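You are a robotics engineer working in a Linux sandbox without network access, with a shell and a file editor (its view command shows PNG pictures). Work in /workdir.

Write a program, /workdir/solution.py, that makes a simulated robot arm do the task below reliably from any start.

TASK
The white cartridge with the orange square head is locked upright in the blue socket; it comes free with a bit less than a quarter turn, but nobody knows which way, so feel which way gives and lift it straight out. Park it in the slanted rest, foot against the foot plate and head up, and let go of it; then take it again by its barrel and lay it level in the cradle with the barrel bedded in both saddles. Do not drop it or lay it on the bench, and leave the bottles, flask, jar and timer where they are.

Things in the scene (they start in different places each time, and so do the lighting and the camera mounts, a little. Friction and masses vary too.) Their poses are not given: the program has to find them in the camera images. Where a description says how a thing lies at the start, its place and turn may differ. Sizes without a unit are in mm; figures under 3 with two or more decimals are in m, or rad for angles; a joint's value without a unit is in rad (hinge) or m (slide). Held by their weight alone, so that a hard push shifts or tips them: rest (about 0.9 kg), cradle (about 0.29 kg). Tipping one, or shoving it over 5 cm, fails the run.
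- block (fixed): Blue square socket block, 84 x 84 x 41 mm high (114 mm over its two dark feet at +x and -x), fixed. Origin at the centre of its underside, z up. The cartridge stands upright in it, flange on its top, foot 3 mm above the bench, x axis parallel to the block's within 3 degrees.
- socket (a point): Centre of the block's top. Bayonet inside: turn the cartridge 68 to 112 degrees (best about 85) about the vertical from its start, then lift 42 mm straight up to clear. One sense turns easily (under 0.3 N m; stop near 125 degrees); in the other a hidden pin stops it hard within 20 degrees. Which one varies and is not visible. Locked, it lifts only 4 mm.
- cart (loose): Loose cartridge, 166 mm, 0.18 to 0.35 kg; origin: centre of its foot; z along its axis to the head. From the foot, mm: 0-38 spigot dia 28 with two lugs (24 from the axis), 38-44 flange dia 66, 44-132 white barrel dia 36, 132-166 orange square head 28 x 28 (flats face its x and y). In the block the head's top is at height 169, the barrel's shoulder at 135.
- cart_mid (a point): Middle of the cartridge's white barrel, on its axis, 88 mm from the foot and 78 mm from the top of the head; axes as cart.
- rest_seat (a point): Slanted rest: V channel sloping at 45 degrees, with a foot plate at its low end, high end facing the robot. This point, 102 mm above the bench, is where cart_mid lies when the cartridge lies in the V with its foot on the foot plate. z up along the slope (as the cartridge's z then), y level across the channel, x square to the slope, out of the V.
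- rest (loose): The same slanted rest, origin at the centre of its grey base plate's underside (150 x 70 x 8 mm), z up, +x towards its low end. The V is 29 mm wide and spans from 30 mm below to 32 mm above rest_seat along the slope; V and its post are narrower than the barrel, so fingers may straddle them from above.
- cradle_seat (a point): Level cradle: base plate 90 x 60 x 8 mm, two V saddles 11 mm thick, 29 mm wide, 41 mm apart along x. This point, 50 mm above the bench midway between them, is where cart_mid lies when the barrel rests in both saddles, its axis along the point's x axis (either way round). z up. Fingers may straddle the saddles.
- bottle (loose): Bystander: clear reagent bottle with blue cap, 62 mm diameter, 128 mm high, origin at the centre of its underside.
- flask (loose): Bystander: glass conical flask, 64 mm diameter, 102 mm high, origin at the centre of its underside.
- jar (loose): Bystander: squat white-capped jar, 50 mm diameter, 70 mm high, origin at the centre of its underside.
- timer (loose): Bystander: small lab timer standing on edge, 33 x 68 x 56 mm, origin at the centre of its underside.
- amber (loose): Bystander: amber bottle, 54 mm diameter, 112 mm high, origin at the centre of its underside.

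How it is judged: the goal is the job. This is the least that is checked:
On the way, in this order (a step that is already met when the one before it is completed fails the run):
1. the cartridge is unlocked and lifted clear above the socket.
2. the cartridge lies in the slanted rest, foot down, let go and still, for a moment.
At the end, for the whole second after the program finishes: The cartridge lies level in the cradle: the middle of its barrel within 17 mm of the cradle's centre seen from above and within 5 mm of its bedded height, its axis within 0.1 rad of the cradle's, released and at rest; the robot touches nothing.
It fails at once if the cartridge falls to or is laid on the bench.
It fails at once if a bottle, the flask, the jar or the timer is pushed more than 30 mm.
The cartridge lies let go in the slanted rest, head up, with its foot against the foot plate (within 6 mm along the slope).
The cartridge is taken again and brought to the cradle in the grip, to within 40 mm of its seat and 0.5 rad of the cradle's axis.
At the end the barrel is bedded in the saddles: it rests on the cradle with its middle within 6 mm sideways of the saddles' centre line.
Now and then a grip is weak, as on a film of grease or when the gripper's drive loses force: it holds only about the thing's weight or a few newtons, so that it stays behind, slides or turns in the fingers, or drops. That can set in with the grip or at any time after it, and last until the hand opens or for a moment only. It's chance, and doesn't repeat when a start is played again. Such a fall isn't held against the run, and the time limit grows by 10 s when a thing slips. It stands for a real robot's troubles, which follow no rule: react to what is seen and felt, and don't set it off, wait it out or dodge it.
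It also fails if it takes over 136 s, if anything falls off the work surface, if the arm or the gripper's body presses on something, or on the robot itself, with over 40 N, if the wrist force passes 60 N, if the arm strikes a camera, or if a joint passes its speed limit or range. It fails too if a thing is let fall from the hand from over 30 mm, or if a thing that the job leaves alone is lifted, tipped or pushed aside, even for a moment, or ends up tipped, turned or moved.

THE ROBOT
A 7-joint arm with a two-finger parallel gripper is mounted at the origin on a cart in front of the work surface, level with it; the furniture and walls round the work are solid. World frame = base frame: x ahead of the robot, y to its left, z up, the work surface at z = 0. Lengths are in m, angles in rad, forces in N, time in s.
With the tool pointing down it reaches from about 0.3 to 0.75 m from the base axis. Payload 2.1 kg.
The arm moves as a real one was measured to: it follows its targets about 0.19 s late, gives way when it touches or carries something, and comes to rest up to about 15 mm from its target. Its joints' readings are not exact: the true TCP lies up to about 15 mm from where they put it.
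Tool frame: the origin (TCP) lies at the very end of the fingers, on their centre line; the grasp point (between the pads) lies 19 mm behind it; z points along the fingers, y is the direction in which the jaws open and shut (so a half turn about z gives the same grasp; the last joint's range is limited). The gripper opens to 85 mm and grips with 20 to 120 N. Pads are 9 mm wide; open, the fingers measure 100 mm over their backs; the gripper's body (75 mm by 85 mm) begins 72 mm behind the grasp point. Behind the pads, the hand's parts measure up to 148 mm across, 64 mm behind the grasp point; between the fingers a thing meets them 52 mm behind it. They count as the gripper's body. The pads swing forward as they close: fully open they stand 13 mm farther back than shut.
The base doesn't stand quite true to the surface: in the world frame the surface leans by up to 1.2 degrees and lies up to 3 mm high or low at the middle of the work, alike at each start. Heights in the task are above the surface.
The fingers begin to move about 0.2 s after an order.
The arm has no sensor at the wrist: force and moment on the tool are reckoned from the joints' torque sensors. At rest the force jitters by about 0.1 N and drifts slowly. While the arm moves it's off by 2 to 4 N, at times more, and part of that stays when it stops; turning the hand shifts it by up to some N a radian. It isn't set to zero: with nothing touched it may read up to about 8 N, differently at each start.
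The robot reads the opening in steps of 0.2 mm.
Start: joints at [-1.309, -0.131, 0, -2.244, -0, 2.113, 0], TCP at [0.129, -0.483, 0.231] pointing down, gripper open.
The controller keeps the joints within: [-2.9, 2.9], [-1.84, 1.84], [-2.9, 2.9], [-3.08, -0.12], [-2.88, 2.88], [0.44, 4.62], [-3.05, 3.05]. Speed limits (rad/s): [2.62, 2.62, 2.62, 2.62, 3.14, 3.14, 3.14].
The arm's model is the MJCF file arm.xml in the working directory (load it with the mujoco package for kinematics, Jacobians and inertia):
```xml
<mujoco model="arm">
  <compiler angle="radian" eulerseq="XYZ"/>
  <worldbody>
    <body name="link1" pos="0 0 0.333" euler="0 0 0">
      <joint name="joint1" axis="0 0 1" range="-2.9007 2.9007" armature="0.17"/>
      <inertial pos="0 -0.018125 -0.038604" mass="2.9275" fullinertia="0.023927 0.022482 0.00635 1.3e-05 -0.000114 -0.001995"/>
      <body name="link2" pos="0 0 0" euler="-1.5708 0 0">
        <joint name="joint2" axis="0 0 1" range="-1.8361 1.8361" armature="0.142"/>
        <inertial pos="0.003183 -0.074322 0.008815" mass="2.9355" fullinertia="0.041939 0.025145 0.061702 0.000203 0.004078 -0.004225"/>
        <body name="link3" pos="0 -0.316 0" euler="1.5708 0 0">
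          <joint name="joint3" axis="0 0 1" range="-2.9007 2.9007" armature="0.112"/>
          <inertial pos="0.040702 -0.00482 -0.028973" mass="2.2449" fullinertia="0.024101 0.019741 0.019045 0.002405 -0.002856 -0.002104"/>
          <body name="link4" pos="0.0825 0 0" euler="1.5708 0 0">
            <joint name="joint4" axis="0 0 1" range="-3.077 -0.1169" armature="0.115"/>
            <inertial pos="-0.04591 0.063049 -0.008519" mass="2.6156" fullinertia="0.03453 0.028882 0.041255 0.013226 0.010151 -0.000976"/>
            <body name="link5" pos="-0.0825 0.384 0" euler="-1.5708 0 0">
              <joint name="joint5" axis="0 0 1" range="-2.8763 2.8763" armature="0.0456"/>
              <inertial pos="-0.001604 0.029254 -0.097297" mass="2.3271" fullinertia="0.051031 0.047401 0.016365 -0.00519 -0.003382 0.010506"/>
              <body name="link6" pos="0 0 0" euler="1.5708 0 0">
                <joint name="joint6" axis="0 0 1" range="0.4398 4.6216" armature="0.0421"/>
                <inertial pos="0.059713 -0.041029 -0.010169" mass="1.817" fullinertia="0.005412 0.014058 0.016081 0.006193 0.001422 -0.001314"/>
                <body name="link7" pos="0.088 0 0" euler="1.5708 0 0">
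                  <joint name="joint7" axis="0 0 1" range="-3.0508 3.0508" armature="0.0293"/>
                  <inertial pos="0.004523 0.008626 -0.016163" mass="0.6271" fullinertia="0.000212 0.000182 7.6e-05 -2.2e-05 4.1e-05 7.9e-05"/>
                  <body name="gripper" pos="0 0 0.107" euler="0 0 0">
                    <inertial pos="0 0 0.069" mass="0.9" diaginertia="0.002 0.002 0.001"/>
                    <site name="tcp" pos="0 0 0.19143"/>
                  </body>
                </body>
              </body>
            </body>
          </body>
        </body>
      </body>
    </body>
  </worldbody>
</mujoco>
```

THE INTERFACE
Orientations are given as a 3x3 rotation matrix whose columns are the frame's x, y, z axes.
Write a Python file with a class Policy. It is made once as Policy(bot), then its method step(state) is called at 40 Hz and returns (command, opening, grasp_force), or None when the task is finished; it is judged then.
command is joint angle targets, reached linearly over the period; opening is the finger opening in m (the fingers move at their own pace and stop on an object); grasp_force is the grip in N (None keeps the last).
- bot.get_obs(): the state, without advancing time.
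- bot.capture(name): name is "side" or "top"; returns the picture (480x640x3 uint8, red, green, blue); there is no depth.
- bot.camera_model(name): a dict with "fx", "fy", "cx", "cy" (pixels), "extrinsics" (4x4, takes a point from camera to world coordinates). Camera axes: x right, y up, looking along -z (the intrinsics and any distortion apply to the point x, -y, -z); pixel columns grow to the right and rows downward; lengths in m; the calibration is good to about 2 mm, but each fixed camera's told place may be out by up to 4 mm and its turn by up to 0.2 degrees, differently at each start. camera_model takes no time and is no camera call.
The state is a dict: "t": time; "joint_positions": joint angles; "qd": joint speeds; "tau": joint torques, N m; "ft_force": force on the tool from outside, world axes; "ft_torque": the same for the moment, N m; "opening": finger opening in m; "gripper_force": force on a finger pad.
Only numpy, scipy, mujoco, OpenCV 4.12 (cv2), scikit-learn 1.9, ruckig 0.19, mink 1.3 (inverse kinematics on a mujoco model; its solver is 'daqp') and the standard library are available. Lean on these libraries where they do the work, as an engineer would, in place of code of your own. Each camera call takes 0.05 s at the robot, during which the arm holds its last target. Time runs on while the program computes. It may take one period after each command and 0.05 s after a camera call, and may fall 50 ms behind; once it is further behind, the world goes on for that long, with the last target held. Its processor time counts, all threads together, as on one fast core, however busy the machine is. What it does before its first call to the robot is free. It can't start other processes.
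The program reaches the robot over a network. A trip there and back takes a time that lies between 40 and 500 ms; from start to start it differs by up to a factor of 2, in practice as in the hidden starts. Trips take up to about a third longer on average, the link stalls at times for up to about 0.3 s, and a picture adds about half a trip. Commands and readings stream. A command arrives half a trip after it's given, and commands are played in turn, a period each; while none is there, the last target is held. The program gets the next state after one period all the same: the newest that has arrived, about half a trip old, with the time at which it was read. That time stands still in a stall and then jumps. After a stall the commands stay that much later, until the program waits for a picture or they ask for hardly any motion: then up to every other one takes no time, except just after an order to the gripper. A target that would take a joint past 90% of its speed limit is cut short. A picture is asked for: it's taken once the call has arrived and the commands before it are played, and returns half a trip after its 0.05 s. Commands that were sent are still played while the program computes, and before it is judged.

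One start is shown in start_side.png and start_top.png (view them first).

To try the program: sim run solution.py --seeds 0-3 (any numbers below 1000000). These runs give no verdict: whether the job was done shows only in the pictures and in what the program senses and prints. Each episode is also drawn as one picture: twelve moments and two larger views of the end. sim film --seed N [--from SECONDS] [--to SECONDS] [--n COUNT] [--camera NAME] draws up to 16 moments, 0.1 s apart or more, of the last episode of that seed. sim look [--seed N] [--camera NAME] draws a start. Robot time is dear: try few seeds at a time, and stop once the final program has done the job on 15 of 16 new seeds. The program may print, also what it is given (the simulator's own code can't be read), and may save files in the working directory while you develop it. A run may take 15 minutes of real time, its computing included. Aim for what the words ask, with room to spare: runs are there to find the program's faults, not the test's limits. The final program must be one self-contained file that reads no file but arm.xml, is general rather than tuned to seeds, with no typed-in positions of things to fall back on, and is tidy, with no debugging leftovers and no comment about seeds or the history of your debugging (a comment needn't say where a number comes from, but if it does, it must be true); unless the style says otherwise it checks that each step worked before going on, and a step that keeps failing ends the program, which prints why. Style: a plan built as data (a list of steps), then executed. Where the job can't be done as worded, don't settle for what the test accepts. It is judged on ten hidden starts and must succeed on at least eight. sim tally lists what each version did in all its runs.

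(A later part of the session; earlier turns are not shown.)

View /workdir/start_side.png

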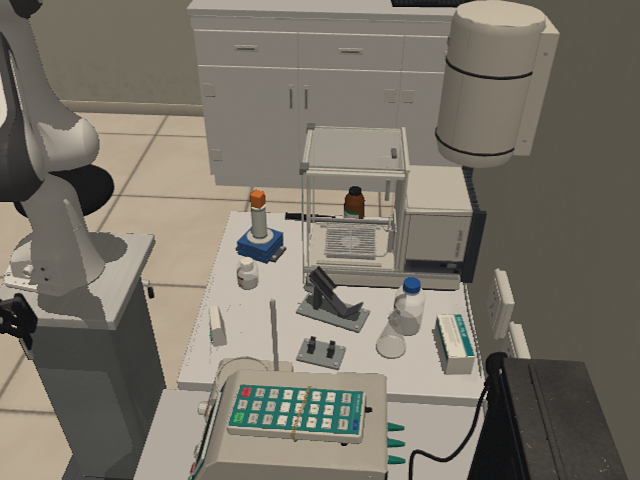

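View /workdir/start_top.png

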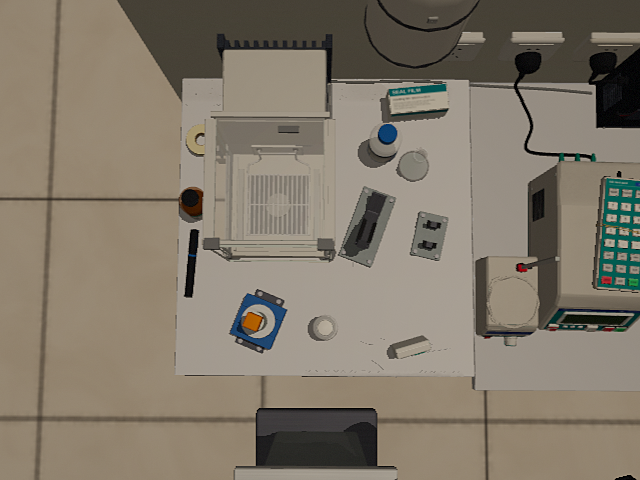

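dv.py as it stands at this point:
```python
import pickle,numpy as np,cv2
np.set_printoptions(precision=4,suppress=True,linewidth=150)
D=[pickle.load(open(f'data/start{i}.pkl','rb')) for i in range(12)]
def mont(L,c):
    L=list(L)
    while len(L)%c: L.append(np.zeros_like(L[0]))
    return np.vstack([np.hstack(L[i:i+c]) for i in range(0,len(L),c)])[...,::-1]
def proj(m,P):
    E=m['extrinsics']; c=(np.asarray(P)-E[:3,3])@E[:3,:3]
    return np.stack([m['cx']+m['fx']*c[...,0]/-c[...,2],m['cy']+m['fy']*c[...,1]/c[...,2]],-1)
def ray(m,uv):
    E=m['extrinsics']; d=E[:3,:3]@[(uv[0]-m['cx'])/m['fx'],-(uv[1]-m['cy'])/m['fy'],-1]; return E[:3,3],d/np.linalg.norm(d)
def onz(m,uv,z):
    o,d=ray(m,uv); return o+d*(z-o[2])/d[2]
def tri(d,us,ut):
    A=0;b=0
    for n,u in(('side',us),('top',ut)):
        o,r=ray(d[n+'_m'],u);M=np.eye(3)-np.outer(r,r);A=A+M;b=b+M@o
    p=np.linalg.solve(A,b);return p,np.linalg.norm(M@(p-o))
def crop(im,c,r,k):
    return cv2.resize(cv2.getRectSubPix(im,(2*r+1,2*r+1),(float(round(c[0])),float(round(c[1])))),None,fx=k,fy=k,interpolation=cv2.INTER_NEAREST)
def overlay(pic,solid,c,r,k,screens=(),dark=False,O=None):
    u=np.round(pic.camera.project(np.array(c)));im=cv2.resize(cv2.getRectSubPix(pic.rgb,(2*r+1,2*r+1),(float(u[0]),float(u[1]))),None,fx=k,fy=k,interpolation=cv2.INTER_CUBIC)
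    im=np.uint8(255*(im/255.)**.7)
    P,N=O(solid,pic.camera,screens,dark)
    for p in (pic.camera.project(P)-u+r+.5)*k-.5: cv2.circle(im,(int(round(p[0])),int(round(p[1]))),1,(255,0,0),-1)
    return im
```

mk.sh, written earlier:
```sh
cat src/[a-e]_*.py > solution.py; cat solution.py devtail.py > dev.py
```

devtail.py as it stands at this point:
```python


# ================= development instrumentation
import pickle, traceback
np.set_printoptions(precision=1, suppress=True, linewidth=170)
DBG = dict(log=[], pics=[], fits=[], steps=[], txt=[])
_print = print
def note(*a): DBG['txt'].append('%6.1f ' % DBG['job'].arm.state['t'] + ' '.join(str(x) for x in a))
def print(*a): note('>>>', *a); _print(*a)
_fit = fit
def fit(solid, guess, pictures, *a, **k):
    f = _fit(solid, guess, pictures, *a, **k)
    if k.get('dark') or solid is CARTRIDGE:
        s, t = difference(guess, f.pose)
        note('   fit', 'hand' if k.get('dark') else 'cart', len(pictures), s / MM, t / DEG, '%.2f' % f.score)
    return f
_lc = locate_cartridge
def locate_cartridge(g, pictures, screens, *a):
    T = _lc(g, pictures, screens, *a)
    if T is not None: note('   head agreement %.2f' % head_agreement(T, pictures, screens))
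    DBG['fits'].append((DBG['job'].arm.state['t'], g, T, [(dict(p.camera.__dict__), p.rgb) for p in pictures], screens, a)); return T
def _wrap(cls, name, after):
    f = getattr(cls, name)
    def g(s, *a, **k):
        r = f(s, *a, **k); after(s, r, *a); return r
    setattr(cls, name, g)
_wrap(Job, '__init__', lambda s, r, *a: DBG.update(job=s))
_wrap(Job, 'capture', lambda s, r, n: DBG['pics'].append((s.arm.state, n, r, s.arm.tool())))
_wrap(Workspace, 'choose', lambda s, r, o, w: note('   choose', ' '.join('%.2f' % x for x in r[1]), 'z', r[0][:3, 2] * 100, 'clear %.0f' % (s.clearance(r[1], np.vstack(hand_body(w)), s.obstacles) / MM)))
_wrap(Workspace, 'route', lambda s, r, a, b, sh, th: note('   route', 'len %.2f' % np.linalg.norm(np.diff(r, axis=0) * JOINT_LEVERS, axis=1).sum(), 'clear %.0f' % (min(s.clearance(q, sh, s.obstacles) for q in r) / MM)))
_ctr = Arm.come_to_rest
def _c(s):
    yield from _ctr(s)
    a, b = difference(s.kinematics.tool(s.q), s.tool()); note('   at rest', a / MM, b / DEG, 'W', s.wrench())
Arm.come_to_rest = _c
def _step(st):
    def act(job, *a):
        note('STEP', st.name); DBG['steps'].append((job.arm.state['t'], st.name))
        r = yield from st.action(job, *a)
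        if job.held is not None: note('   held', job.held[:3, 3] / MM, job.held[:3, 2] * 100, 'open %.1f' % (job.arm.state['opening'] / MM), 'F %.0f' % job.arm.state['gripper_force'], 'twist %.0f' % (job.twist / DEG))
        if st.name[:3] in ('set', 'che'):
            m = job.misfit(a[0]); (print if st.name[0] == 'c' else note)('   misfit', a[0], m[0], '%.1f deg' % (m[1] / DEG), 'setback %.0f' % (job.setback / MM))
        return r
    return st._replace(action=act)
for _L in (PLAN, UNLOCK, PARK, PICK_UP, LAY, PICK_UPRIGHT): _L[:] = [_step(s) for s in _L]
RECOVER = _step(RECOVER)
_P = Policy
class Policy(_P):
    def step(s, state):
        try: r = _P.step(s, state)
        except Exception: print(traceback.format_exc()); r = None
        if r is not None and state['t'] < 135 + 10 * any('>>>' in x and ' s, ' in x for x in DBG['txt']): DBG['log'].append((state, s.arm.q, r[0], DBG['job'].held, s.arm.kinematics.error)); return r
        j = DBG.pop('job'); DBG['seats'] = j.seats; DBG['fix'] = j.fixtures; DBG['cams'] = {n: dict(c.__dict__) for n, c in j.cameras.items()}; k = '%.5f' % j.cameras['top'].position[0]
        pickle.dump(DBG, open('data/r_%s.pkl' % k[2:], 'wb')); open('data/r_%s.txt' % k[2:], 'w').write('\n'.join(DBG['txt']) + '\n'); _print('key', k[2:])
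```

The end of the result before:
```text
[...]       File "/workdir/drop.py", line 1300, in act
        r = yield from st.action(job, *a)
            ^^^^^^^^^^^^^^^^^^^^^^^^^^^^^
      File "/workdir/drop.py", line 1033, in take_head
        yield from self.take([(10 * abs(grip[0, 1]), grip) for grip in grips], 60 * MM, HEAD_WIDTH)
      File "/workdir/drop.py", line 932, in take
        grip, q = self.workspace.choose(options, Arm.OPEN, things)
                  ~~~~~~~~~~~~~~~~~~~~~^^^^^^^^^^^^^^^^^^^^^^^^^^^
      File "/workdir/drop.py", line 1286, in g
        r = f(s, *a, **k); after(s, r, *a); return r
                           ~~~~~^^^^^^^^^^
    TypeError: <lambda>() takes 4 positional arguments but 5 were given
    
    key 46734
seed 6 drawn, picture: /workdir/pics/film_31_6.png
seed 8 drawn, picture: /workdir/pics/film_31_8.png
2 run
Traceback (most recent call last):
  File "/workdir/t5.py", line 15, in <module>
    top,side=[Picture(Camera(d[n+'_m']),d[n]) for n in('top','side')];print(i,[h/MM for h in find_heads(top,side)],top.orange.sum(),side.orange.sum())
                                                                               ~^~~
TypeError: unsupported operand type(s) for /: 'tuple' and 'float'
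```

```bash
cd /workdir; export OMP_NUM_THREADS=1; sed -i 's/lambda s, r, o, w:/lambda s, r, o, w, *x:/' devtail.py; sed -n '/^_Q = Policy/,$p' drop.py > droptail.py; echo 'cat dev.py droptail.py > drop.py' >> mk.sh; sh mk.sh; python t4.py 3 | cut -c1-100; cat > t7.py <<'E'
from dv import *
exec(open('solution.py').read())
fh=find_heads;find_heads=lambda a,b:fh(a,b)[1:]
for i,d in enumerate(D):
    top,side=[Picture(Camera(d[n+'_m']),d[n]) for n in('top','side')];T=search_cartridge(top,side)
    count,labels,stats,c=cv2.connectedComponentsWithStats(top.orange)
    print(i,None if T is None else T[:3,3],[(int(stats[k,4]),round(np.median(top.rgb[labels==k,0])/top.light[0],2).item()) for k in range(1,count) if stats[k,4]>40])
E
python t7.py; sim run drop.py --seeds 8,6 | tee o; for k in $(grep -oP 'key \K\d+' o); do sed -n '/STEP recover/,$p' data/r_$k.txt | grep -v "at rest"; done
```

```text
seed 3
0 None [(61, 0.79), (270, 1.3)]
1 None [(53, 0.74), (269, 1.16)]
2 None [(62, 0.75), (240, 1.16)]
3 None [(244, 1.31)]
4 None [(144, 0.52), (256, 1.14)]
5 None [(64, 0.73), (54, 0.52), (246, 1.14)]
6 None [(241, 1.14)]
7 None [(65, 0.74), (255, 1.15)]
8 None [(162, 0.53), (266, 1.14)]
9 None [(245, 1.14)]
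10 None [(147, 0.54), (256, 1.18)]
11 None [(62, 0.79), (259, 1.12)]
seed 8: ran (54.79 s, 2.13 s of it while the program computed)
  peaks (forces smoothed over 0.04 s; joint_speed as a share of its limit): {'wrist_N': 4.06, 'joint_speed': 0.4}
  printed:
    20.9 s: the grip is weak, gripping again
    24.9 s: the grip is weak, gripping again
    35.5 s, carry to the rest: bad grip: the fingers are 32 mm apart, not 28 mm
    51.1 s, recover: the cartridge is nowhere to be seen
    Traceback (most recent call last):
    ValueError: not enough values to unpack (expected 2, got 0)
    
    During handling of the above exception, another exception occurred:
    
    Traceback (most recent call last):
      File "/workdir/drop.py", line 1311, in step
        try: r = _P.step(s, state)
                 ~~~~~~~^^^^^^^^^^
      File "/workdir/drop.py", line 1258, in step
        next(self.run)
        ~~~~^^^^^^^^^^
      File "/workdir/drop.py", line 1234, in execute
        result = yield from step.action(job, *step.arguments)
                 ^^^^^^^^^^^^^^^^^^^^^^^^^^^^^^^^^^^^^^^^^^^^
      File "/workdir/drop.py", line 1300, in act
        r = yield from st.action(job, *a)
            ^^^^^^^^^^^^^^^^^^^^^^^^^^^^^
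      File "/workdir/drop.py", line 1159, in recover
        yield from self.find_cartridge()
      File "/workdir/drop.py", line 1184, in find_cartridge
        yield from self.go(self.lookout)
      File "/workdir/drop.py", line 924, in go
        things = [] if load else bounding_boxes(CARTRIDGE, self.cart)
                                 ~~~~~~~~~~~~~~^^^^^^^^^^^^^^^^^^^^^^
      File "/workdir/drop.py", line 551, in bounding_boxes
        return [Obstacle(part.min(0) / MM, part.max(0) / MM, T) for part in solid]
                ~~~~~~~~^^^^^^^^^^^^^^^^^^^^^^^^^^^^^^^^^^^^^^^
      File "/workdir/drop.py", line 542, in __init__
        self.low, self.high, self.inverse = MM * np.array(low), MM * np.array(high), np.linalg.inv(T)
                                                                                     ~~~~~~~~~~~~~^^^
    numpy.linalg.LinAlgError: 0-dimensional array given. Array must be at least two-dimensional
    
    key 45753
seed 6: ran (73.79 s, 2.86 s of it while the program computed)
  peaks (forces smoothed over 0.04 s; joint_speed as a share of its limit): {'wrist_N': 5.26, 'joint_speed': 0.34}
  printed:
       misfit rest [ 2.  -0.7  1.3] 0.7 deg setback 6
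    62.0 s, carry to the cradle: bad grip: the fingers are 40 mm apart, not 36 mm
    Traceback (most recent call last):
      File "/workdir/drop.py", line 1311, in step
        try: r = _P.step(s, state)
                 ~~~~~~~^^^^^^^^^^
      File "/workdir/drop.py", line 1258, in step
        next(self.run)
        ~~~~^^^^^^^^^^
      File "/workdir/drop.py", line 1234, in execute
        result = yield from step.action(job, *step.arguments)
                 ^^^^^^^^^^^^^^^^^^^^^^^^^^^^^^^^^^^^^^^^^^^^
      File "/workdir/drop.py", line 1300, in act
        r = yield from st.action(job, *a)
            ^^^^^^^^^^^^^^^^^^^^^^^^^^^^^
      File "/workdir/drop.py", line 1159, in recover
        yield from self.find_cartridge()
      File "/workdir/drop.py", line 1192, in find_cartridge
        self.cart = search_cartridge(*pictures)
                    ~~~~~~~~~~~~~~~~^^^^^^^^^^^
      File "/workdir/drop.py", line 444, in search_cartridge
        cart = locate_cartridge(likeliest(CARTRIDGE, guesses, pictures)[:5], pictures, [], shift, tilt, min_score=0.3)
    TypeError: locate_cartridge() got an unexpected keyword argument 'min_score'
    
    key 46734
seed 6 drawn, picture: /workdir/pics/film_33_6.png
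seed 8 drawn, picture: /workdir/pics/film_33_8.png
2 run
  35.5 STEP recover
  40.0    route len 1.42 clear 109
  51.1 >>> 51.1 s, recover: the cartridge is nowhere to be seen
  51.1 STEP recover
  53.0 >>> Traceback (most recent call last):
    m, n = a.shape[-2:]
    ^^^^
ValueError: not enough values to unpack (expected 2, got 0)

During handling of the above exception, another exception occurred:

Traceback (most recent call last):
  File "/workdir/drop.py", line 1311, in step
    try: r = _P.step(s, state)
             ~~~~~~~^^^^^^^^^^
  File "/workdir/drop.py", line 1258, in step
    next(self.run)
    ~~~~^^^^^^^^^^
  File "/workdir/drop.py", line 1234, in execute
    result = yield from step.action(job, *step.arguments)
             ^^^^^^^^^^^^^^^^^^^^^^^^^^^^^^^^^^^^^^^^^^^^
  File "/workdir/drop.py", line 1300, in act
    r = yield from st.action(job, *a)
        ^^^^^^^^^^^^^^^^^^^^^^^^^^^^^
  File "/workdir/drop.py", line 1159, in recover
    yield from self.find_cartridge()
  File "/workdir/drop.py", line 1184, in find_cartridge
    yield from self.go(self.lookout)
  File "/workdir/drop.py", line 924, in go
    things = [] if load else bounding_boxes(CARTRIDGE, self.cart)
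                             ~~~~~~~~~~~~~~^^^^^^^^^^^^^^^^^^^^^^
  File "/workdir/drop.py", line 551, in bounding_boxes
    return [Obstacle(part.min(0) / MM, part.max(0) / MM, T) for part in solid]
            ~~~~~~~~^^^^^^^^^^^^^^^^^^^^^^^^^^^^^^^^^^^^^^^
  File "/workdir/drop.py", line 542, in __init__
    self.low, self.high, self.inverse = MM * np.array(low), MM * np.array(high), np.linalg.inv(T)
                                                                                 ~~~~~~~~~~~~~^^^
numpy.linalg.LinAlgError: 0-dimensional array given. Array must be at least two-dimensional

  62.0 STEP recover
  66.2    route len 1.47 clear 85
  72.0 >>> Traceback (most recent call last):
  File "/workdir/drop.py", line 1311, in step
    try: r = _P.step(s, state)
             ~~~~~~~^^^^^^^^^^
  File "/workdir/drop.py", line 1258, in step
    next(self.run)
    ~~~~^^^^^^^^^^
  File "/workdir/drop.py", line 1234, in execute
    result = yield from step.action(job, *step.arguments)
             ^^^^^^^^^^^^^^^^^^^^^^^^^^^^^^^^^^^^^^^^^^^^
  File "/workdir/drop.py", line 1300, in act
    r = yield from st.action(job, *a)
        ^^^^^^^^^^^^^^^^^^^^^^^^^^^^^
  File "/workdir/drop.py", line 1159, in recover
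    yield from self.find_cartridge()
  File "/workdir/drop.py", line 1192, in find_cartridge
    self.cart = search_cartridge(*pictures)
                ~~~~~~~~~~~~~~~~^^^^^^^^^^^
  File "/workdir/drop.py", line 444, in search_cartridge
    cart = locate_cartridge(likeliest(CARTRIDGE, guesses, pictures)[:5], pictures, [], shift, tilt, min_score=0.3)
TypeError: locate_cartridge() got an unexpected keyword argument 'min_score'
```

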